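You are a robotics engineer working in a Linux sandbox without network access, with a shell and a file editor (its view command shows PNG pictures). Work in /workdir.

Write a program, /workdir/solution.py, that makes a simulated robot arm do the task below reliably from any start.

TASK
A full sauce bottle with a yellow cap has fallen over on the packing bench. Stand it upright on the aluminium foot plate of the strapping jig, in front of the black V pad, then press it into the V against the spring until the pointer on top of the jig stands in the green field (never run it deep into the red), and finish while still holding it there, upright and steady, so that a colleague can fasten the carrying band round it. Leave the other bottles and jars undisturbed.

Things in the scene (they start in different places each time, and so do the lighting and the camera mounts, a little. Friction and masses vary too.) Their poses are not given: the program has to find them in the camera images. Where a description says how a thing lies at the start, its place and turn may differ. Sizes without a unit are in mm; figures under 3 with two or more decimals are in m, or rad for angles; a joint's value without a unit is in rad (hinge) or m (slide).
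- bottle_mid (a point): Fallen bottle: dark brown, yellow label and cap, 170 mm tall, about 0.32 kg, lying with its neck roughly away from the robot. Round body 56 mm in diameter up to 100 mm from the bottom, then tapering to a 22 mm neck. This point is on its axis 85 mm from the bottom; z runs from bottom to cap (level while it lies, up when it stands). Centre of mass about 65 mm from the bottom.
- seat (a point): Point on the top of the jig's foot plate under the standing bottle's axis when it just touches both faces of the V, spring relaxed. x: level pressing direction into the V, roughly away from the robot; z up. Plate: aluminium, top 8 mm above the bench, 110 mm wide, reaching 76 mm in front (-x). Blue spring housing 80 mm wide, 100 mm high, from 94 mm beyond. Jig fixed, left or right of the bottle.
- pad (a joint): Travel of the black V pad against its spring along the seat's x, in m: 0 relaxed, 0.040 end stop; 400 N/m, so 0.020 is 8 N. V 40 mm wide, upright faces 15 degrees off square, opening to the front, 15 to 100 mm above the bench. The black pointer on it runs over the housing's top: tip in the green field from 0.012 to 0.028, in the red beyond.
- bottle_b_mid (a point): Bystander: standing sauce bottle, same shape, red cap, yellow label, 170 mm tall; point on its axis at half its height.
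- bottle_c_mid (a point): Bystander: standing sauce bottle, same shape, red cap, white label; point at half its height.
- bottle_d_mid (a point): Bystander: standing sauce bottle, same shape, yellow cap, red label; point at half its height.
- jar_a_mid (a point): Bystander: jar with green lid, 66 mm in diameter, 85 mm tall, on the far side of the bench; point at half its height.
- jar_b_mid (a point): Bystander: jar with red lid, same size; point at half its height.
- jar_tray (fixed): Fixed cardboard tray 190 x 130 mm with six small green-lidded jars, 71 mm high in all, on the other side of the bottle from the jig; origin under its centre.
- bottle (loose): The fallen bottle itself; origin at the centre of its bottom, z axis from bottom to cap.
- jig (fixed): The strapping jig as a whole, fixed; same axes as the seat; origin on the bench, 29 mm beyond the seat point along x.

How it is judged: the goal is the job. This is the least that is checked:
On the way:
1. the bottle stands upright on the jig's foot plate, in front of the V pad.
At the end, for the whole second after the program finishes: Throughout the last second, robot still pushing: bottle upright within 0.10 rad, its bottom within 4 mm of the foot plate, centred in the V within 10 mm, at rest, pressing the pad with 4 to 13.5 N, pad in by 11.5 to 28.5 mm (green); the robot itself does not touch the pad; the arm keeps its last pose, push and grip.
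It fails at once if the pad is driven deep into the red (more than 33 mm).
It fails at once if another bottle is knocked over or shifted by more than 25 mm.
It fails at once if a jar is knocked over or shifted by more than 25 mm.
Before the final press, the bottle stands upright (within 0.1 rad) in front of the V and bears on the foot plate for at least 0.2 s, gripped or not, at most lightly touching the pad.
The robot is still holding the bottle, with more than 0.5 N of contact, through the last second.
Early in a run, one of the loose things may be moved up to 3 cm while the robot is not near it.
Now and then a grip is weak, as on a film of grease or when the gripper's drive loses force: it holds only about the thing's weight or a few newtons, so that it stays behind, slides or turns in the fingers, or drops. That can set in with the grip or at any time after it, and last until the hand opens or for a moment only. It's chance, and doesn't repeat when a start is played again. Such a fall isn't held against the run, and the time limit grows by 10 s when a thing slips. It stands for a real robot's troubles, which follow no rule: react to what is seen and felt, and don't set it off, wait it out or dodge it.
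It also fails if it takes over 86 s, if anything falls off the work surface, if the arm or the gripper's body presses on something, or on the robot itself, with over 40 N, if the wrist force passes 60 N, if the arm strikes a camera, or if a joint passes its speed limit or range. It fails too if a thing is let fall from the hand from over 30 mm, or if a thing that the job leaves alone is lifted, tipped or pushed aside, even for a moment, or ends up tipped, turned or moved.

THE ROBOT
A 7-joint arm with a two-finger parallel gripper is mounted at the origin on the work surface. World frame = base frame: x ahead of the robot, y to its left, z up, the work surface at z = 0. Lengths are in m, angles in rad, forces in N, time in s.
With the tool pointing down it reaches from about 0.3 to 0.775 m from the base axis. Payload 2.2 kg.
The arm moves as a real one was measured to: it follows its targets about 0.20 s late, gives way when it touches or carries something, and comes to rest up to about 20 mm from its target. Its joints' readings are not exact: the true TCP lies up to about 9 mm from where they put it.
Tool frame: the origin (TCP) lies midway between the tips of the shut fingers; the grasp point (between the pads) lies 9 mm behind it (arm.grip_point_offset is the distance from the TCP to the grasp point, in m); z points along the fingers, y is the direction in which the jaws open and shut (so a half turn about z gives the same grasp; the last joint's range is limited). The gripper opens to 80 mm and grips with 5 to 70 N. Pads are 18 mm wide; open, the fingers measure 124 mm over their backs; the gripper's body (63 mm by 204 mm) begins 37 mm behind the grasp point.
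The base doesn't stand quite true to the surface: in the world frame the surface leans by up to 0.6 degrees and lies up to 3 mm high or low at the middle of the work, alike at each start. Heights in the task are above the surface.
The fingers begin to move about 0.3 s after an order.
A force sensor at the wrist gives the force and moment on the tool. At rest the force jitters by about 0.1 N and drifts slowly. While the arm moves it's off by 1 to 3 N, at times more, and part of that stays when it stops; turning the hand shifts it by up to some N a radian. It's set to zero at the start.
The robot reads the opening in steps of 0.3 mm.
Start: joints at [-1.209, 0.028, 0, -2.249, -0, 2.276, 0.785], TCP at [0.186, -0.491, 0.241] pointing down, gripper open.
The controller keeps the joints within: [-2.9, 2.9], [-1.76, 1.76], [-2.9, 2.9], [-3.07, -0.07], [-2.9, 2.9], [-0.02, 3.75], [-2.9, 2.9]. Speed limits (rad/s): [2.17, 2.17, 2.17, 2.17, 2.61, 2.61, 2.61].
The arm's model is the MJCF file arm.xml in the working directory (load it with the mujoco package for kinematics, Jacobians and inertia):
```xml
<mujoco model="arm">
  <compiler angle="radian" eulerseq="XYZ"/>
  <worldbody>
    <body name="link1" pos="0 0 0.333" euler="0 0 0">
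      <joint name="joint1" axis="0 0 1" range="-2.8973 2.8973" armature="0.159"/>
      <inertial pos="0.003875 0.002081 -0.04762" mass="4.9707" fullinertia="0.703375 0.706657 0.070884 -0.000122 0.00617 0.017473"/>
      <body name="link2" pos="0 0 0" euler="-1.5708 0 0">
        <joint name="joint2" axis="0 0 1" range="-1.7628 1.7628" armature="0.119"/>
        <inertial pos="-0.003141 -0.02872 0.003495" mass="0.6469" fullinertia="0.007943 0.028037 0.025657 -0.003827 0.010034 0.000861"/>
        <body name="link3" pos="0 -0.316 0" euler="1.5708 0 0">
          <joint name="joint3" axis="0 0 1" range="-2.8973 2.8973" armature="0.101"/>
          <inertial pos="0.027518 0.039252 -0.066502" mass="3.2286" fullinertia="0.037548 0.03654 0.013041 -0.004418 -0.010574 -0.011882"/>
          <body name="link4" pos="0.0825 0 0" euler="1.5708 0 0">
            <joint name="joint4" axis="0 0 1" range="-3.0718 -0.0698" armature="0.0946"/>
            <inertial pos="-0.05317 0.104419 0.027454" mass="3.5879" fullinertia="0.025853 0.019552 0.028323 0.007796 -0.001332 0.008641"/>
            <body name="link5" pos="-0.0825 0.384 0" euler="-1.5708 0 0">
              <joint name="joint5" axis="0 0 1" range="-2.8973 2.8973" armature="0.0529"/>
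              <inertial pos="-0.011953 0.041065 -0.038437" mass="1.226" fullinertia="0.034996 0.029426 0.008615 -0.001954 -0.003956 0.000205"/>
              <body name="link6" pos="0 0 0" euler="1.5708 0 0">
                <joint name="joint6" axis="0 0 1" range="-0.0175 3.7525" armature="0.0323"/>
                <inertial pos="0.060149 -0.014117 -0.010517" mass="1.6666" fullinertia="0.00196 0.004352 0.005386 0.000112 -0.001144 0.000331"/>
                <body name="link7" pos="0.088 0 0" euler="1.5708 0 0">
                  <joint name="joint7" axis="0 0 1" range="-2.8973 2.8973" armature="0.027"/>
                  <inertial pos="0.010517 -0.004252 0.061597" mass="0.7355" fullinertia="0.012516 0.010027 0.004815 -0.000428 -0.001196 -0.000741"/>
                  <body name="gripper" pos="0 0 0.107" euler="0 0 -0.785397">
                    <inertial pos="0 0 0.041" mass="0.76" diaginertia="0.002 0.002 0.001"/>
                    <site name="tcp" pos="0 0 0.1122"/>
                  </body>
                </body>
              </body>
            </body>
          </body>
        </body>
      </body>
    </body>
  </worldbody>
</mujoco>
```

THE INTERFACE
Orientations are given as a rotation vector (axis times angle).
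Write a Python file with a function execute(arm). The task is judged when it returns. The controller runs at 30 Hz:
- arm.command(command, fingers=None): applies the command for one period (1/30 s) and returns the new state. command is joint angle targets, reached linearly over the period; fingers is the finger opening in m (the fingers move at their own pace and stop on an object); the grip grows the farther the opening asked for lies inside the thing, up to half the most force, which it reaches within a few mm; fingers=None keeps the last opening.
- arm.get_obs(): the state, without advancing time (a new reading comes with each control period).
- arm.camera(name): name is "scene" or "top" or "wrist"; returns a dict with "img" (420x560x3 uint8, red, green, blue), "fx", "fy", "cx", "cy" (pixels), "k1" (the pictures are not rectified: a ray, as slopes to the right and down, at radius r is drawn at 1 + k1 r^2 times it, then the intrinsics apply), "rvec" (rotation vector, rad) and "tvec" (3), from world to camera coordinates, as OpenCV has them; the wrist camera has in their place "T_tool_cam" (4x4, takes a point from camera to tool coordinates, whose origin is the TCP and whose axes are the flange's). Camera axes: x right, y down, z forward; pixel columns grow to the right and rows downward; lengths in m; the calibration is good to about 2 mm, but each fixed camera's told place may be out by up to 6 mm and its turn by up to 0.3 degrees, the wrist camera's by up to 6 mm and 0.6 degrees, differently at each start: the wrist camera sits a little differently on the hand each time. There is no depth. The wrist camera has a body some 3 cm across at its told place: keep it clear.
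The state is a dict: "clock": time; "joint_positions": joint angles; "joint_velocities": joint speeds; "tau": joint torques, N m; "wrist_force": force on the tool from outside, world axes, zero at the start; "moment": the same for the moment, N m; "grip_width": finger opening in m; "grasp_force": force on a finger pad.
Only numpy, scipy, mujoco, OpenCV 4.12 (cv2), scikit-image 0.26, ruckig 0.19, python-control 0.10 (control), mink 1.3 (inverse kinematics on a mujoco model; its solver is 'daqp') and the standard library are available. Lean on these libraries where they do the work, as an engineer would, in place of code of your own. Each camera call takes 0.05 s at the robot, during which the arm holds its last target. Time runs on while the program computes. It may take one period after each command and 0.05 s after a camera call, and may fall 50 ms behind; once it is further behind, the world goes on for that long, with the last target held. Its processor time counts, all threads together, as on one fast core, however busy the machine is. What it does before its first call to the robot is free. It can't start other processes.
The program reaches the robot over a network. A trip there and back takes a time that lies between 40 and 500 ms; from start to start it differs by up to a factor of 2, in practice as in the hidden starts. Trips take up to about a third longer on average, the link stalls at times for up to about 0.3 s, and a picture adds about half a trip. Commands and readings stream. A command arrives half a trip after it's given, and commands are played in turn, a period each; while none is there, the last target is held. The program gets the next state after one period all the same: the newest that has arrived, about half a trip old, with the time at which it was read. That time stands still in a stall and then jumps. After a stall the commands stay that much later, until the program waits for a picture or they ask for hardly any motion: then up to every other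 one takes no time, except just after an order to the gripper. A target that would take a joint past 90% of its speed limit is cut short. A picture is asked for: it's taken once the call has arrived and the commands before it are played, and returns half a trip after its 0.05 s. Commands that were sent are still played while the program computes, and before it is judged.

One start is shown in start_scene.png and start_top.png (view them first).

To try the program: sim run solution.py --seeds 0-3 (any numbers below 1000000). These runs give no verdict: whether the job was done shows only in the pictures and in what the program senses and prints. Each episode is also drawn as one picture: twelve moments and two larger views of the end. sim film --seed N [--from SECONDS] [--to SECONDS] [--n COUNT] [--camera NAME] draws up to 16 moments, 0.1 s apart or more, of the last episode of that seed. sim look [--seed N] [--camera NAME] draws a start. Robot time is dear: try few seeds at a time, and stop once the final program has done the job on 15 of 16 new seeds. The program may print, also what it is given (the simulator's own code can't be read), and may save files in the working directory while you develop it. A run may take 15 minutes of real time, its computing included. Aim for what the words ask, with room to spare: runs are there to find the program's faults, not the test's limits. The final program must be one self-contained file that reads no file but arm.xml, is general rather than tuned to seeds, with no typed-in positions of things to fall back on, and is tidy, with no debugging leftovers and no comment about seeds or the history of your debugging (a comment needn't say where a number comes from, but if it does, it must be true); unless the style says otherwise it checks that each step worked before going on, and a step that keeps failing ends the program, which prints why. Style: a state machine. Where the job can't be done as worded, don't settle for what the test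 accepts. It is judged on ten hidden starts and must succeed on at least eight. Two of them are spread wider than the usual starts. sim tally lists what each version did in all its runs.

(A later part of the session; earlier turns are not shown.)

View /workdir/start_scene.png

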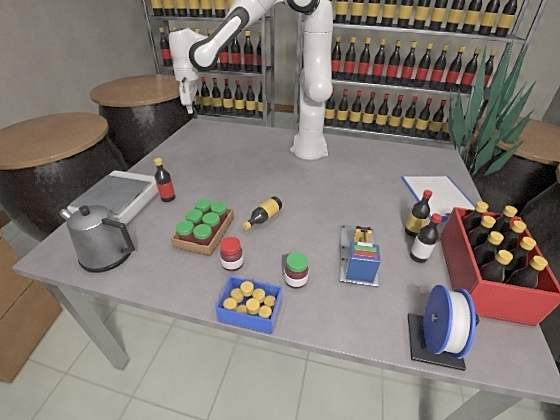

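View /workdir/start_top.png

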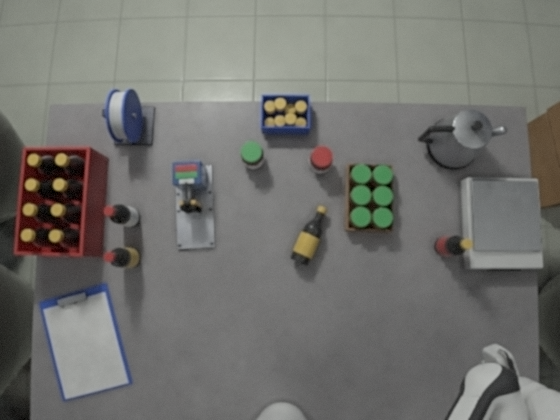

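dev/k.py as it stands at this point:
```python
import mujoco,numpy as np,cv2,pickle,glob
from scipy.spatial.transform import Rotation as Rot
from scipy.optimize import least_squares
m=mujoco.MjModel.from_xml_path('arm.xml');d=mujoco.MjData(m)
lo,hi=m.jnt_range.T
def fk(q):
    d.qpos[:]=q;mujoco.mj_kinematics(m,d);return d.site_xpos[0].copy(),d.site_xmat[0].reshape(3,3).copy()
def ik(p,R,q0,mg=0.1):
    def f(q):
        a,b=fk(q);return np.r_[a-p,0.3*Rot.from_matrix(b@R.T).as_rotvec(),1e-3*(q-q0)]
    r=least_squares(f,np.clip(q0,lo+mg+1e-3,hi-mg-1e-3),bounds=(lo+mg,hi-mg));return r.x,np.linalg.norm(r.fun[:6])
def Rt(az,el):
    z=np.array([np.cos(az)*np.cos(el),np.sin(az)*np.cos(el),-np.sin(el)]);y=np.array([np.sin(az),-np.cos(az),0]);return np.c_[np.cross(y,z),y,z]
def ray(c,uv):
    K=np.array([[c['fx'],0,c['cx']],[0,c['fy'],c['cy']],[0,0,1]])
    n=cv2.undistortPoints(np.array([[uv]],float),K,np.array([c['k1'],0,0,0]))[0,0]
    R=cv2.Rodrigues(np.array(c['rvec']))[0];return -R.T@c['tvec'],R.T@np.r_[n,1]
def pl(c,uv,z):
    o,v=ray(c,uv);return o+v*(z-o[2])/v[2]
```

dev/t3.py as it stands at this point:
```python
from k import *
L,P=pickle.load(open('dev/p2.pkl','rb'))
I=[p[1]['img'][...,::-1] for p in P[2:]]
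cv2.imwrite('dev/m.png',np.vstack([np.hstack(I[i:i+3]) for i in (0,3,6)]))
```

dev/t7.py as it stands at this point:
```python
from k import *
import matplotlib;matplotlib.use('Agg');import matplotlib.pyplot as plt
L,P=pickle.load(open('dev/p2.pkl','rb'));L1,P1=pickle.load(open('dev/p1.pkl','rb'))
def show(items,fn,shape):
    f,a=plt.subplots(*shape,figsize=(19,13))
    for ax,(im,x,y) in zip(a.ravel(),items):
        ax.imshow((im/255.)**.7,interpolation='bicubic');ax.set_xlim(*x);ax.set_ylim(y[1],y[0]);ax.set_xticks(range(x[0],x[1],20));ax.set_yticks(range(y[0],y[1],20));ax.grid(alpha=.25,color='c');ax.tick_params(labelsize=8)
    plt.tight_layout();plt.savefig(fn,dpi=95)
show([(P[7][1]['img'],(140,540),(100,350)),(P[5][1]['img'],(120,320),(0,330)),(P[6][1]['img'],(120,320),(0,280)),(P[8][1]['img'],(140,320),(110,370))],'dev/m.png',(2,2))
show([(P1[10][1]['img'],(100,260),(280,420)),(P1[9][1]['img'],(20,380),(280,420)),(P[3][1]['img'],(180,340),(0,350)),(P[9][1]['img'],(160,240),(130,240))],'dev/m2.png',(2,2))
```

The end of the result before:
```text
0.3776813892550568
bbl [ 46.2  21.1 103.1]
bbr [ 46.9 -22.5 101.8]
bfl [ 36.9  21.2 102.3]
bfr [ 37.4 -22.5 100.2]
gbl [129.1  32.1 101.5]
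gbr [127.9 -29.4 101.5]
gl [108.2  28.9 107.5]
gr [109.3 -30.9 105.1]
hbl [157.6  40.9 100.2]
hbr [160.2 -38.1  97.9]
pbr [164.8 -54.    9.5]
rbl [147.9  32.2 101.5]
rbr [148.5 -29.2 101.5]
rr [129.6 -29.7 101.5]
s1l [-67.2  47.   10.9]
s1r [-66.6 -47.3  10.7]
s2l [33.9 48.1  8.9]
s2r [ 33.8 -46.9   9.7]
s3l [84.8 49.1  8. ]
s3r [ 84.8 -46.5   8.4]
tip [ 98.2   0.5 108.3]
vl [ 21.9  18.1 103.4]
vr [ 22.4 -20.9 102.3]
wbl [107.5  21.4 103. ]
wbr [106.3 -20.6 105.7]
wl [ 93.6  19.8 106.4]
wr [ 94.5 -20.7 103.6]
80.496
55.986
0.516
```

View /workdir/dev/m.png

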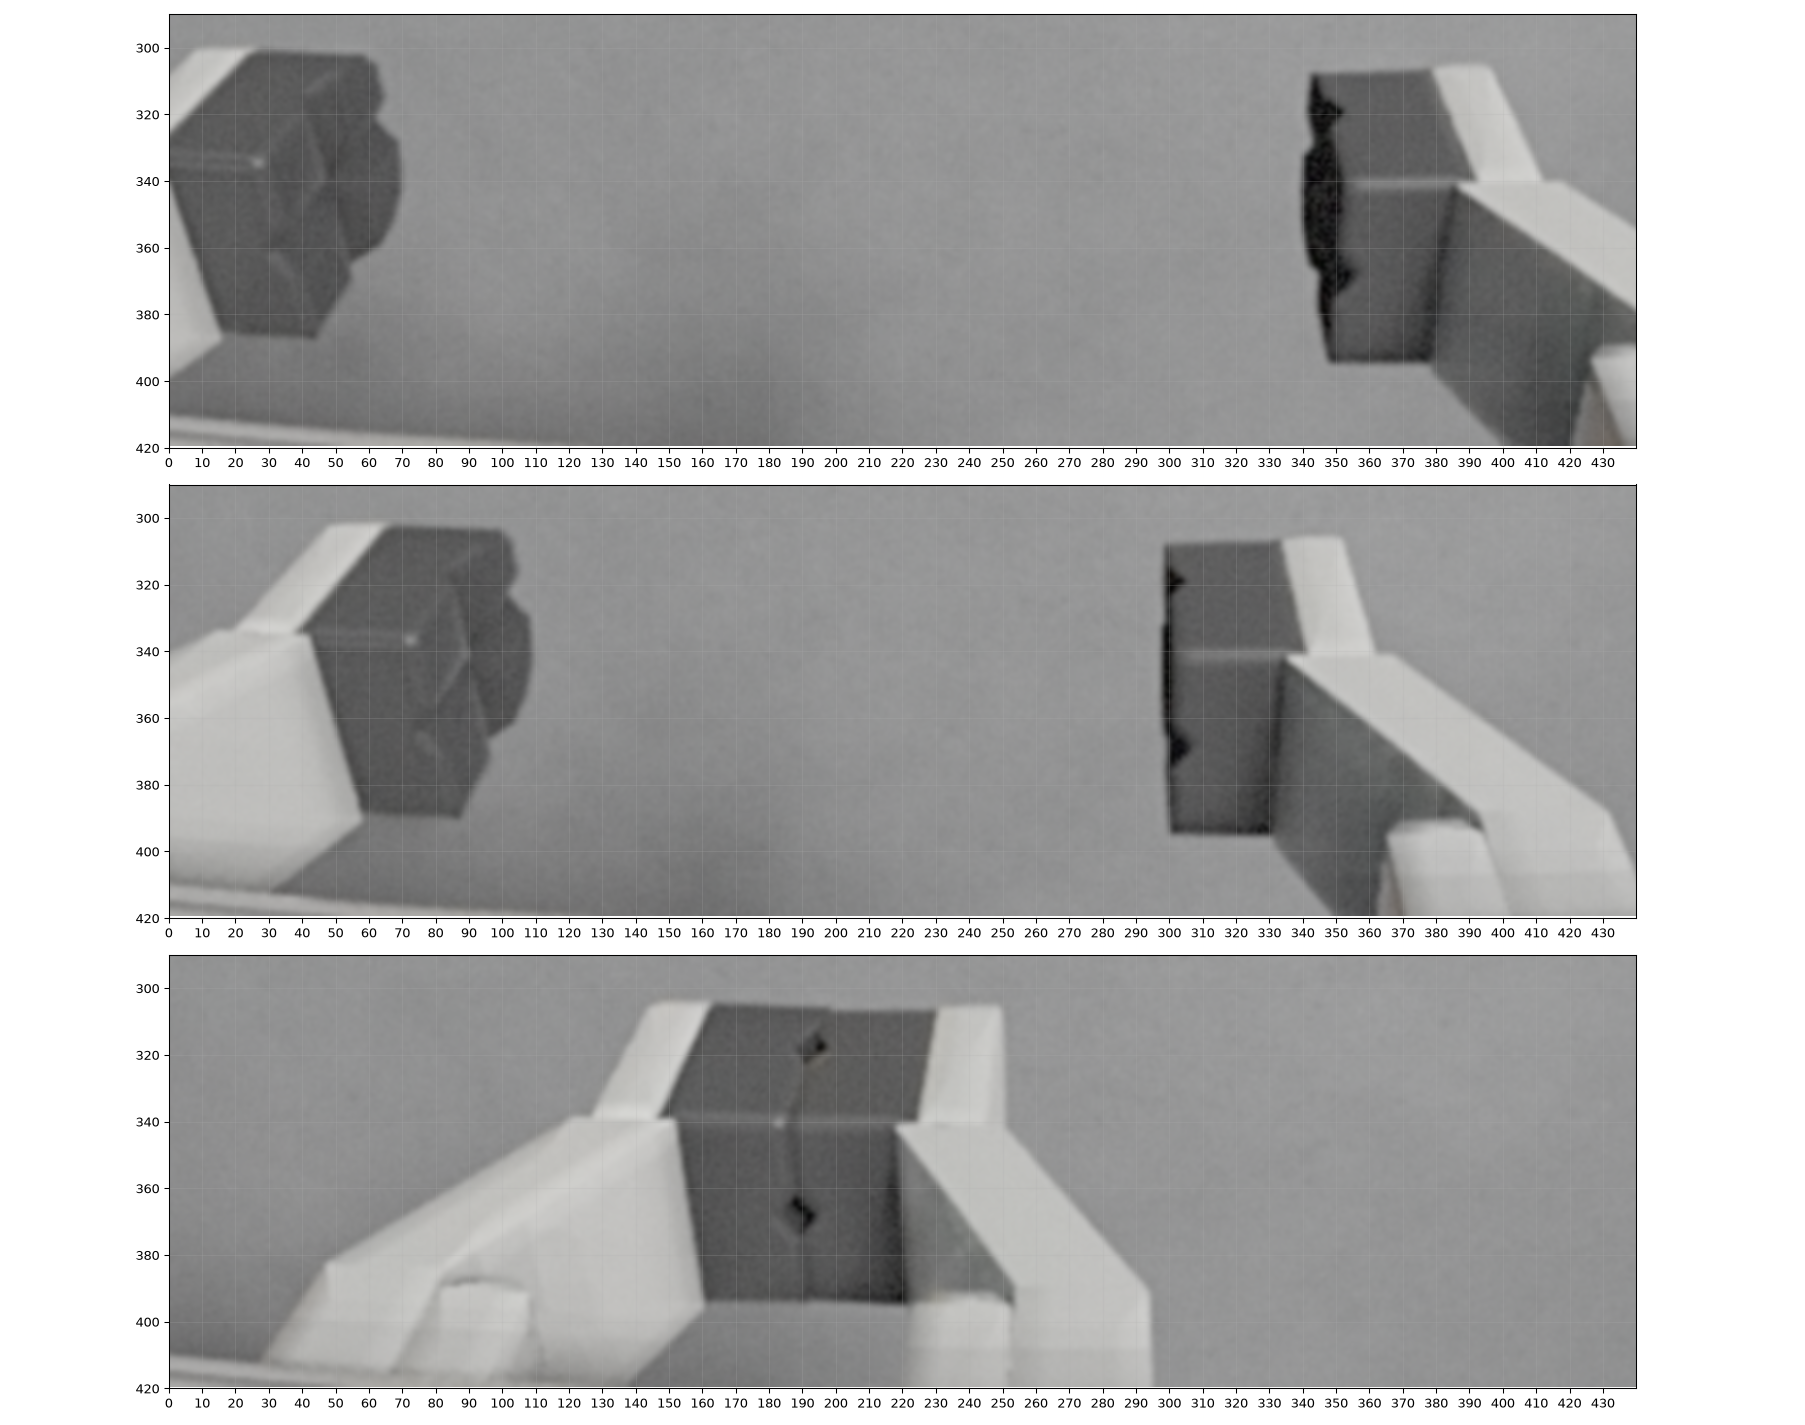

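```bash
cd /workdir; cat > dev/part1.py <<'E'
"""Stand the fallen sauce bottle on the strapping jig and press it into the V.

The bottle is gripped from above at its centre of mass and turned upright in the
same grip, so that the hand ends up level behind it and pushes low on its body.
Job, at the end of the file, is the state machine; the rest is vision, planning
and motion.  Lengths are in m, angles in rad, forces in N.
"""
import itertools
from collections import namedtuple
from enum import Enum, auto

import cv2
import mink
import mujoco
import numpy as np
import ruckig
from scipy import ndimage
from scipy.interpolate import CubicSpline
from scipy.optimize import least_squares
from scipy.spatial.transform import Rotation
from skimage.feature import peak_local_max

cv2.setNumThreads(1)

MM = 1e-3
PERIOD = 1 / 30
EX, EY, EZ = np.eye(3)

# Bottle: radius against height above its bottom.
PROFILE = np.array([(0, 28), (100, 28), (106, 26.5), (130, 12.5), (136, 11), (155, 11)]) * MM
BOTTLE_RADIUS, BOTTLE_LENGTH = 28 * MM, 170 * MM
LABEL_FROM, LABEL_TO, LABEL_RADIUS = 21 * MM, 80 * MM, 28.4 * MM
CAP_FROM, CAP_RADIUS = 155 * MM, 13.5 * MM
BOTTLE_WEIGHT = 3.1
JAR_RADIUS, JAR_HEIGHT, TRAY_HEIGHT = 34 * MM, 85 * MM, 71 * MM

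# Jig: x from the seat along the pressing direction, z above the bench.
PLATE_TOP, DIAL_TOP, POINTER_TOP = 8 * MM, 104 * MM, 108 * MM
POINTER_TIP = 98 * MM
SPRING_RATE = 400.0


class StepFailed(Exception):
    """A step's check did not pass."""


def unit(v):
    return v / np.linalg.norm(v, axis=-1, keepdims=True)


def heading(angle):
    return np.array([np.cos(angle), np.sin(angle), 0.0])


def yaw_of(v):
    return np.arctan2(v[1], v[0])


class Pose(namedtuple("Pose", "R p")):
    """Rigid transform."""

    def apply(self, points):
        return np.asarray(points) @ self.R.T + self.p

    def then(self, local):
        return Pose(self.R @ local.R, self.apply(local.p))

    def inverse(self):
        return Pose(self.R.T, -self.R.T @ self.p)

    def moved(self, shift):
        return Pose(self.R, self.p + shift)

    @property
    def axis(self):
        return self.R[:, 2]


def level_pose(x, y, yaw, z=0.0):
    return Pose(np.column_stack([heading(yaw), heading(yaw + np.pi / 2), EZ]), np.array([x, y, z]))


def lying_pose(x, y, z, yaw, pitch=0.0):
    """Pose of a lying bottle, given the middle of its label; its x axis points down."""
    axis = heading(yaw) * np.cos(pitch) + EZ * np.sin(pitch)
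    side = heading(yaw + np.pi / 2)
    return Pose(np.column_stack([np.cross(side, axis), side, axis]),
                np.array([x, y, z]) - axis * (LABEL_FROM + LABEL_TO) / 2)


def label_middle(bottle):
    return bottle.apply(EZ * (LABEL_FROM + LABEL_TO) / 2)


def is_upright(bottle, within):
    return bottle.axis[2] > np.cos(within)


# ---------------------------------------------------------------- vision

YELLOW, RED, GREEN, BLUE, DARK, BRIGHT = range(6)


class View:
    """One picture, with its camera's pose and the colour maps that the fits use."""

    def __init__(self, shot, pose=None):
        if pose is None:
            pose = Pose(Rotation.from_rotvec(np.array(shot["rvec"])).as_matrix(),
                        np.array(shot["tvec"])).inverse()
        self.pose = pose
        self.focal = np.array([shot["fx"], shot["fy"]])
        self.centre = np.array([shot["cx"], shot["cy"]])
        self.k1 = shot["k1"]
        self.image = cv2.GaussianBlur(shot["img"].astype(np.float32), (0, 0), 0.7)
        r, g, b = cv2.split(self.image)
        self.value = np.maximum(np.maximum(r, g), b)
        self.bench_value = float(np.median(self.value[::4, ::4]))
        chroma = [np.minimum(r, g) - b, r - np.maximum(g, b), g - np.maximum(r, b), b - (r + g) / 2]
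        self.purity = [c / (self.value + 15) for c in chroma]
        self.maps = [np.maximum(c, 0) / self.bench_value for c in chroma]
        self.maps += [-self.value / self.bench_value, self.value / self.bench_value]

    def project(self, points):
        local = (points - self.pose.p) @ self.pose.R
        slopes = local[..., :2] / np.maximum(local[..., 2:], 1e-3)
        radius2 = np.minimum((slopes ** 2).sum(-1, keepdims=True), 2.5)
        return slopes * (1 + self.k1 * radius2) * self.focal + self.centre

    def at_height(self, pixel, z):
        """The point at height z that is seen at a pixel."""
        drawn = (np.asarray(pixel) - self.centre) / self.focal
        slopes = cv2.undistortPoints(drawn.reshape(1, 1, 2), np.eye(3), np.array([self.k1, 0, 0, 0]))
        ray = self.pose.R @ np.append(slopes, 1)
        return self.pose.p + ray * (z - self.pose.p[2]) / ray[2]

    def pixel_size(self, point):
        return (point - self.pose.p) @ self.pose.axis / self.focal[0]

    def inside(self, pixels, border=2):
        size = np.array(self.value.shape[::-1])
        return ((pixels > border) & (pixels < size - 1 - border)).all(-1)

    @staticmethod
    def sample(picture, pixels):
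        return cv2.remap(picture, np.atleast_2d(pixels).reshape(-1, pixels.shape[-2], 2).astype(np.float32),
                         None, cv2.INTER_LINEAR, borderMode=cv2.BORDER_REPLICATE).reshape(pixels.shape[:-1])

    def mask(self, colour):
        if colour == DARK:
            return (self.value < 0.62 * self.bench_value) & (self.purity[RED] < 0.25)
        return self.purity[colour] > {YELLOW: 0.25, RED: 0.3, GREEN: 0.16, BLUE: 0.12}[colour]

    def blobs(self, colour, z, smallest, largest):
        """Centres, at height z, of the patches of a colour whose area lies in a range."""
        _, _, stats, centres = cv2.connectedComponentsWithStats(self.mask(colour).astype(np.uint8))
        found = []
        for pixels, centre in zip(stats[1:, cv2.CC_STAT_AREA], centres[1:]):
            point = self.at_height(centre, z)
            size = self.pixel_size(point)
            if size > 0 and smallest < pixels * size ** 2 < largest:
                found.append(point)
        return found


# An outline is a list of edge points: (place, tangent, outward direction, colour inside).

def bottle_outline(eye, cap=YELLOW, label=YELLOW):
    """Edges of a bottle as seen from the point eye, in the bottle's frame."""
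    edges = []
    reach, bearing = np.hypot(eye[0], eye[1]), yaw_of(eye)

    def flanks(heights, radii, slopes, colour):
        for height, radius, slope in zip(heights, radii, slopes):
            cosine = (radius - slope * (height - eye[2])) / reach
            if abs(cosine) < 0.9:
                for sign in (-1, 1):
                    out = heading(bearing + sign * np.arccos(cosine))
                    edges.append((out * radius + EZ * height, EZ + out * slope, out - EZ * slope, colour))

    def rim(height, radius, up, colour, end_slope=None):
        """A border on the side that faces the eye, or the skyline of an end or a shoulder."""
        for angle in bearing + np.radians(np.arange(-170, 180, 20)):
            out = heading(angle)
            point = out * radius + EZ * height
            sight = unit(eye - point)
            tangent = np.cross(EZ, out)
            side_seen = out @ sight > 0
            if end_slope is None:
                if out @ sight > 0.3 * np.hypot(*sight[:2]):
                    edges.append((point, tangent, EZ * up, colour))
            elif side_seen != ((EZ * up + out * end_slope) @ sight > 0):
                edges.append((point, tangent, out + EZ * up, colour))

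    heights = np.array([8, 14, 85, 89, 93, 97, 110, 114, 118, 122, 126, 138, 142, 146, 150]) * MM
    radii = np.interp(heights, *PROFILE.T)
    flanks(heights, radii, (np.interp(heights + MM, *PROFILE.T) - radii) / MM, DARK)
    flanks(np.linspace(LABEL_FROM + 5 * MM, LABEL_TO - 5 * MM, 9), [LABEL_RADIUS] * 9, [0] * 9, label)
    flanks(np.linspace(CAP_FROM + 3 * MM, BOTTLE_LENGTH - 3 * MM, 4), [CAP_RADIUS] * 4, [0] * 4, cap)
    rim(LABEL_FROM, LABEL_RADIUS, -1, label)
    rim(LABEL_TO, LABEL_RADIUS, 1, label)
    rim(CAP_FROM, CAP_RADIUS, -1, cap)
    rim(BOTTLE_LENGTH, CAP_RADIUS, 1, cap, end_slope=0.0)
    if eye[2] - BOTTLE_LENGTH > 2 * reach:
        rim(PROFILE[1, 0], BOTTLE_RADIUS, 1, DARK, end_slope=1.7)
    return edges


def jig_outline(eye):
    """Edges of the jig's fixed parts as seen from the point eye, in the jig's frame."""
    edges = []

    def line(start, end, out, colour, count):
        start, end = np.array(start) * MM, np.array(end) * MM
        for share in (np.arange(count) + 0.5) / count:
            edges.append((start + share * (end - start), end - start, out, colour))

    z = DIAL_TOP / MM
    for near, far, colour in ((109.5, 126.5, GREEN), (126.5, 147, RED)):
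        line((near, -24, z), (near, 24, z), -EX, colour, 5)
        line((far, -24, z), (far, 24, z), EX, colour, 5)
        for side in (-1, 1):
            line((near + 4, 30 * side, z), (far - 4, 30 * side, z), EY * side, colour, 3)
    for side in (-1, 1):
        line((97, 20.5 * side, z), (104, 20.5 * side, z), EY * side, BRIGHT, 2)
        line((94, 7 * side, z), (94, 17 * side, z), -EX, BRIGHT, 2)
        if side * eye[1] < 40 * MM:
            line((100, 40 * side, 100), (153, 40 * side, 100), EY * side, BLUE, 4)
        line((-60, 55 * side, 8), (20, 55 * side, 8), EY * side, BRIGHT, 5)
        line((38, 22 * side, 101), (46, 22 * side, 101), EY * side, YELLOW, 3)
        for angle in np.radians(np.arange(0, 360, 45)):
            out = heading(angle)
            edges.append((np.array([-67, 47 * side, 10]) * MM + out * 4 * MM, np.cross(EZ, out), out, DARK))
    return edges


def match_edges(view, pose, outline, reach):
    """Search across each edge of an outline for the colour step that belongs to it."""
    place, tangent, outward, colour = map(np.array, zip(*outline(pose.inverse().apply(view.pose.p))))
    pixels = view.project(pose.apply(place))
    along = unit(view.project(pose.apply(place + MM * unit(tangent))) - pixels + 1e-9)
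    normals = along[:, ::-1] * [1, -1]
    normals *= np.sign(((view.project(pose.apply(place + MM * outward)) - pixels) * normals).sum(1))[:, None]
    offsets = np.arange(-reach - 1.5, reach + 1.6, 0.5)
    rays = pixels[:, None] + offsets[:, None] * normals[:, None]
    profiles = np.zeros(rays.shape[:2])
    for c in np.unique(colour):
        profiles[colour == c] = view.sample(view.maps[c], rays[colour == c])
    steps, offsets = profiles[:, :-4] - profiles[:, 4:], offsets[2:-2]
    best = 1 + (steps * np.exp(-0.7 * (offsets / reach) ** 2))[:, 1:-1].argmax(1)
    before, peak, after = (steps[np.arange(len(best)), best + i] for i in (-1, 0, 1))
    found = offsets[best] + 0.25 * np.clip((before - after) / np.minimum(before - 2 * peak + after, -1e-6), -1, 1)
    seen = view.inside(pixels)
    strength = np.clip((peak - 0.025) / 0.06, 0, 1)
    return (place[seen], normals[seen], (pixels + found[:, None] * normals)[seen], strength[seen],
            np.abs(found[seen]))


Fit = namedtuple("Fit", "x quality")


def fit_outline(views, outline, poses, start, spread, search):
    """Find the parameters x that put an outline on its edges in all the views.

    poses(x) gives the thing's pose for each view, spread says how far each parameter may
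    be expected to lie from start, and search is how far to look for edges at first.
    The quality is the share of the outline that has found its edge.
    """
    start, spread = np.array(start, float), np.array(spread, float)
    x = start.copy()
    for shrink in (1, 0.7, 0.45, 0.25, 0.12, 0.0, 0.0):
        reaches = [max(2.0, shrink * search / abs(v.pixel_size(label_middle(p)))) for v, p in zip(views, poses(x))]
        reaches = np.minimum(reaches, 50).round()
        matches = [match_edges(v, p, outline, r) for v, p, r in zip(views, poses(x), reaches)]
        strength = np.concatenate([m[3] for m in matches])
        if strength.sum() < 8:
            return Fit(x, 0.0)
        tolerance = np.concatenate([np.full(len(m[3]), max(0.8, 0.3 * r)) for m, r in zip(matches, reaches)])

        def misses(x):
            return np.concatenate([((v.project(p.apply(m[0])) - m[2]) * m[1]).sum(1)
                                   for v, p, m in zip(views, poses(x), matches)])

        miss = misses(x)
        slopes = np.column_stack([(misses(x + 0.01 * s) - miss) / 0.01 for s in np.diag(spread)])
        step = np.zeros(len(x))
        for _ in range(5):
            weight = strength / (1 + ((miss + slopes @ step) / tolerance) ** 2) / (2 * tolerance) ** 2
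            step = -np.linalg.solve(slopes.T * weight @ slopes + np.eye(len(x)),
                                    slopes.T * weight @ miss + (x - start) / spread)
        x = x + step * spread
    return Fit(x, float(np.mean(np.concatenate([m[3] * (m[4] < 1.8) for m in matches]))))


def best_fit(fits):
    return max(fits, key=lambda fit: fit.quality, default=Fit(None, 0.0))


def find_jig(top):
    """The jig's pose, starting from a red field that has a green one just before it."""
    fits = []
    for red in top.blobs(RED, DIAL_TOP, 5e-4, 20e-4):
        for green in top.blobs(GREEN, DIAL_TOP, 3e-4, 18e-4):
            if 12 * MM < np.linalg.norm(red - green) < 27 * MM:
                for yaw in yaw_of(red - green) + np.radians([-8, -4, 0, 4, 8]):
                    seat = red - 137 * MM * heading(yaw)
                    fits.append(fit_outline([top], jig_outline, lambda x: [level_pose(*x)],
                                            [*seat[:2], yaw], [0.02, 0.02, 0.15], 9 * MM))
    fit = best_fit(fits)
    if fit.quality < 0.45:
        raise StepFailed("the jig is not to be seen")
    return level_pose(*fit.x)


def scene_camera_error(scene, jig):
    """How far the scene camera's view of the jig is shifted against the top camera's."""
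    fit = fit_outline([scene], jig_outline, lambda x: [jig.moved([*x, 0])], [0, 0], [0.02, 0.02], 22 * MM)
    if fit.quality < 0.3:
        raise StepFailed("the scene camera does not show the jig")
    return np.array([*fit.x, 0])


def find_lying_bottle(top):
    """The pose of a lying bottle with yellow label and cap, or None."""
    fits = []
    for label in top.blobs(YELLOW, 45 * MM, 15e-4, 50e-4):
        for cap in top.blobs(YELLOW, 35 * MM, 1e-4, 9e-4):
            if 90 * MM < np.linalg.norm(cap - label) < 130 * MM:
                fits.append(fit_outline([top], bottle_outline,
                                        lambda x: [lying_pose(*x[:2], BOTTLE_RADIUS, x[2])],
                                        [*label[:2], yaw_of(cap - label)], [0.02, 0.02, 0.2], 12 * MM))
    fit = best_fit(fits)
    return lying_pose(*fit.x[:2], BOTTLE_RADIUS, fit.x[2]) if fit.quality > 0.6 else None


class Plan:
    """The top picture redrawn as a map of the arm's reach, at a chosen height."""

    CELL = 3 * MM
    GRID = np.stack(np.meshgrid(np.arange(0.2, 0.9, CELL), np.arange(-0.66, 0.66, CELL), indexing="ij"), -1)

    @classmethod
    def of(cls, top, colour, z):
        points = np.dstack([cls.GRID, np.full(cls.GRID.shape[:2], z)])
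        return top.sample(top.mask(colour).astype(np.float32), top.project(points))

    @classmethod
    def ring_mean(cls, plan, inner, outer):
        n = int(outer / cls.CELL)
        radius = np.hypot(*np.mgrid[-n:n + 1, -n:n + 1]) * cls.CELL
        ring = ((radius >= inner) & (radius <= outer)).astype(np.float32)
        return cv2.filter2D(plan, -1, ring / ring.sum())

    @classmethod
    def peaks(cls, score, threshold, apart):
        cells = peak_local_max(score, min_distance=int(apart / cls.CELL), threshold_abs=threshold,
                               exclude_border=False)
        return [cls.GRID[i, j].copy() for i, j in cells]


def find_standing_bottles(top):
    """(place, cap colour) of every standing bottle: a cap above a round, dark shoulder."""
    dark = Plan.of(top, DARK, 105 * MM)
    shoulder = Plan.ring_mean(dark, 12 * MM, 25 * MM) - Plan.ring_mean(dark, 32 * MM, 40 * MM)
    bottles = []
    for colour in (YELLOW, RED):
        cap = Plan.ring_mean(Plan.of(top, colour, 166 * MM), 0, 12 * MM)
        for place in Plan.peaks(cap * shoulder, 0.3, 30 * MM):
            fit = best_fit(fit_outline([top], lambda eye: bottle_outline(eye, colour, label),
                                       lambda x: [level_pose(*x, 0)], place, [0.01, 0.01], 8 * MM)
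                           for label in (YELLOW, RED, BRIGHT))
            if fit.quality > 0.5:
                bottles.append((fit.x, colour))
    return bottles


def find_jars_and_tray(top):
    """Places of the loose jars, and the tray's pose (None if it is not seen)."""
    jars, lids = [], []
    for colour in (GREEN, RED):
        plan = Plan.of(top, colour, 78 * MM)
        depth = cv2.distanceTransform((plan > 0.5).astype(np.uint8), cv2.DIST_L2, 5) * Plan.CELL
        for place in Plan.peaks(cv2.GaussianBlur(depth, (0, 0), 1), 19 * MM, 36 * MM):
            (lids if colour == GREEN else jars).append(top.project(np.append(place, 78 * MM)))
    places = np.array([top.at_height(lid, TRAY_HEIGHT - 3 * MM)[:2] for lid in lids])
    tray, members = None, ()
    for six in itertools.combinations(range(len(lids)), 6):
        centre = places[list(six)].mean(0)
        _, spans, axes = np.linalg.svd(places[list(six)] - centre)
        if np.allclose(spans, [0.122, 0.074], atol=0.012):
            tray, members = level_pose(*centre, yaw_of(axes[0])), six
    jars += [lid for i, lid in enumerate(lids) if i not in members]
    return [top.at_height(lid, JAR_HEIGHT - 5 * MM)[:2] for lid in jars], tray


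def shift_between(before, now, point, radius):
    """How far the thing at a point has slid between two pictures of one camera, or None."""
    size = before.pixel_size(point)
    half, slack = int(radius / size), int(36 * MM / size)
    pixel = before.project(point)
    patch = cv2.getRectSubPix(before.image, (2 * half + 1,) * 2, tuple(pixel))
    window = cv2.getRectSubPix(now.image, (2 * (half + slack) + 1,) * 2, tuple(pixel))
    _, score, _, corner = cv2.minMaxLoc(cv2.matchTemplate(window, patch, cv2.TM_CCOEFF_NORMED))
    if score < 0.7:
        return None
    return before.at_height(pixel + np.array(corner) - slack, point[2]) - point


def read_pointer(view, jig):
    """The pad's travel, from where the dark pointer ends on the dial, or None."""
    along = np.arange(92, 142, 0.5) * MM
    lines = jig.apply([[(x, y * MM, POINTER_TOP) for x in along] for y in (-11, -2, 0, 2, 11)])
    value = view.sample(view.value, view.project(lines))
    shade = 1 - value[1:4].min(0) / value[[0, 4]].mean(0)
    models = 1 / (1 + np.exp((along - along[4:, None]) / (1.5 * MM)))
    agreement = models @ shade / np.linalg.norm(models, axis=1)
    best = agreement.argmax()
    if agreement[best] / np.linalg.norm(models[best]) < 0.12:
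        return None
    return along[4 + best] - POINTER_TIP


def calibrate_wrist_camera(shot, opening):
    """The wrist camera's pose on the tool, corrected by where it sees the two finger pads."""
    told = np.array(shot["T_tool_cam"])
    view = View(shot, Pose(told[:3, :3], told[:3, 3]))
    marks, seen = [], []
    for side, tip in ((-1, TIP_L), (1, TIP_R)):
        top_edge = np.array([8.7 * MM, side * (opening / 2 + 5 * MM), 0])
        inner_edge = np.array([tip[0], side * (opening / 2 + tip[1]), 0])
        u, v = view.project(top_edge).astype(int)
        rows, columns = slice(v - 45, v + 75), slice(max(u - 70, 0), u + 70)
        patch = view.value[rows, columns]
        parts, count = ndimage.label(patch < 0.8 * np.median(patch[:12]))
        if count == 0:
            raise StepFailed("the wrist camera does not show the fingers")
        pad = parts == 1 + np.bincount(parts.ravel())[1:].argmax()
        if side < 0:
            pad = pad[:, ::-1]
        first = np.flatnonzero(pad.sum(1) > 10)[0]
        inner = pad[first + 6:first + 14].argmax(1).mean()
        top = pad[:, int(inner) + 12:int(inner) + 22].argmax(0).mean()
        inner = inner - 0.5 if side > 0 else pad.shape[1] - inner - 0.5
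        marks += [inner_edge, top_edge]
        seen += [columns.start + inner, rows.start + top - 0.5]
    shift = least_squares(lambda s: view.project(np.array(marks) - s)[range(4), [0, 1, 0, 1]] - seen,
                          np.zeros(3), x_scale=MM).x
    if np.linalg.norm(shift) > 13 * MM:
        raise StepFailed("the fingers are not where the wrist camera should see them")
    return view.pose.moved(shift)
TIP_L=(6*MM,0);TIP_R=(6*MM,0)
E
cat > dev/viz.py <<'E'
import numpy as np,cv2,pickle,glob,time
np.set_printoptions(precision=1,suppress=True,linewidth=200)
def draw(view,items,Z=3,crop=None):
    I=cv2.resize(view.image[...,::-1].clip(0,255).astype('u1'),None,fx=Z,fy=Z,interpolation=cv2.INTER_CUBIC)
    for pose,outl in items:
        P=np.array([e[0] for e in outl(pose.inverse().apply(view.pose.p))])
        for u in view.project(pose.apply(P)):cv2.circle(I,tuple(((u+.5)*Z-.5).round().astype(int).tolist()),1,(255,0,255),-1)
    if crop:I=I[crop[2]*Z:crop[3]*Z,crop[0]*Z:crop[1]*Z]
    return I
E
cat > dev/t9.py <<'E'
from part1 import *
from viz import *
import k
L,P=pickle.load(open('dev/p2.pkl','rb'));L1,P1=pickle.load(open('dev/p1.pkl','rb'))
for i in(2,8,10):print('s5',calibrate_wrist_camera(P1[i][1],P1[i][2]['grip_width']).p*1e3)
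ims=[]
for f in sorted(glob.glob('dev/p0_*')):
    D=pickle.load(open(f,'rb'));t=time.time()
    print('cam',(calibrate_wrist_camera(D['wrist'],.0805).p-np.array(D['wrist']['T_tool_cam'])[:3,3])*1e3)
    top=View(D['top']);sc=View(D['scene']);jig=find_jig(top);b=find_lying_bottle(top);S=find_standing_bottles(top);J,T=find_jars_and_tray(top);e=scene_camera_error(sc,jig)
    print('  ',jig.p*1e3,np.degrees(yaw_of(jig.R[:,0])).round(1),e*1e3,[(s*1e3,c) for s,c in S],np.array(J).ravel()*1e3,T and T.p*1e3,read_pointer(top,jig),read_pointer(sc,jig.moved(e)),round(time.time()-t,2))
    ims.append(draw(top,[(jig,jig_outline),(b,bottle_outline)]+[(level_pose(*s,0),bottle_outline) for s,c in S],2,(70,520,110,290)))
cv2.imwrite('dev/m.png',np.vstack([np.hstack(ims[i:i+2]) for i in range(0,8,2)]))
cam=calibrate_wrist_camera(P[2][1],.0805);ims=[]
for i in(3,4):
    p,R=k.fk(P[i][2]['joint_positions']);v=View(P[i][1],Pose(R,p).then(cam));l=v.blobs(YELLOW,.045,15e-4,60e-4)[0]
    f=fit_outline([v],bottle_outline,lambda x:[lying_pose(*x)],[*l[:2],.028,.15,0],[.02,.02,.02,.2,.03],.015);print(f.x*1e3,f.quality)
    ims.append(draw(v,[(lying_pose(*f.x),bottle_outline)],4,(170,350,0,345)))
cv2.imwrite('dev/m2.png',np.hstack(ims))
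E
python dev/t9.py
```

View /workdir/dev/m.png

View /workdir/dev/m2.png

```text
s5 [ 74.  22. -95.]
s5 [ 74.4  22.4 -95.5]
s5 [ 74.4  22.5 -95.6]
cam [5.7 3.1 1.5]
   [ 608.3 -293.9    0. ] 11.9 [11.2 -5.5  0. ] [(array([582.4, 608.1]), 0), (array([649.5, 607.9]), 0), (array([ 529.7, -429.7]), 0), (array([718.5, 608.2]), 0), (array([514.3, 606.5]), 0), (array([511.4,  59.6]), 0), (array([610.2, 430.1]), 1), (array([546.8, 361.3]), 1)] [682.6 554.  550.8 554.  619.7 554.  505.9 551.  787.4 -92.8 481.9 646.9 757.4  53.9] [647.9 213.3   0. ] 0.0020000000000000018 0.0030000000000000027 1.33
cam [ 2.4 -1.2  3. ]
   [ 603.4 -334.8    0. ] 2.4 [1.4 6.8 0. ] [(array([723.6, 595.2]), 0), (array([ 616.9, -473.2]), 0), (array([656.6, 595.4]), 0), (array([593.4, 594.6]), 0), (array([525.4, 594.1]), 0), (array([648.9, 455.8]), 1), (array([544.7, 433.7]), 1)] [709.6 542.1 667.6 533.1 511.9 542.1 565.8 542.1 784.4 -41.9 823.4 170.7] [631.6 140.7   0. ] 0.0020000000000000018 0.0020000000000000018 1.31
Traceback (most recent call last):
  File "/workdir/dev/t9.py", line 12, in <module>
    ims.append(draw(top,[(jig,jig_outline),(b,bottle_outline)]+[(level_pose(*s,0),bottle_outline) for s,c in S],2,(70,520,110,290)))
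               ~~~~^^^^^^^^^^^^^^^^^^^^^^^^^^^^^^^^^^^^^^^^^^^^^^^^^^^^^^^^^^^^^^^^^^^^^^^^^^^^^^^^^^^^^^^^^^^^^^^^^^^^^^^^^^^^^^^^
  File "/workdir/dev/viz.py", line 6, in draw
    P=np.array([e[0] for e in outl(pose.inverse().apply(view.pose.p))])
                                   ^^^^^^^^^^^^
AttributeError: 'NoneType' object has no attribute 'inverse'
```

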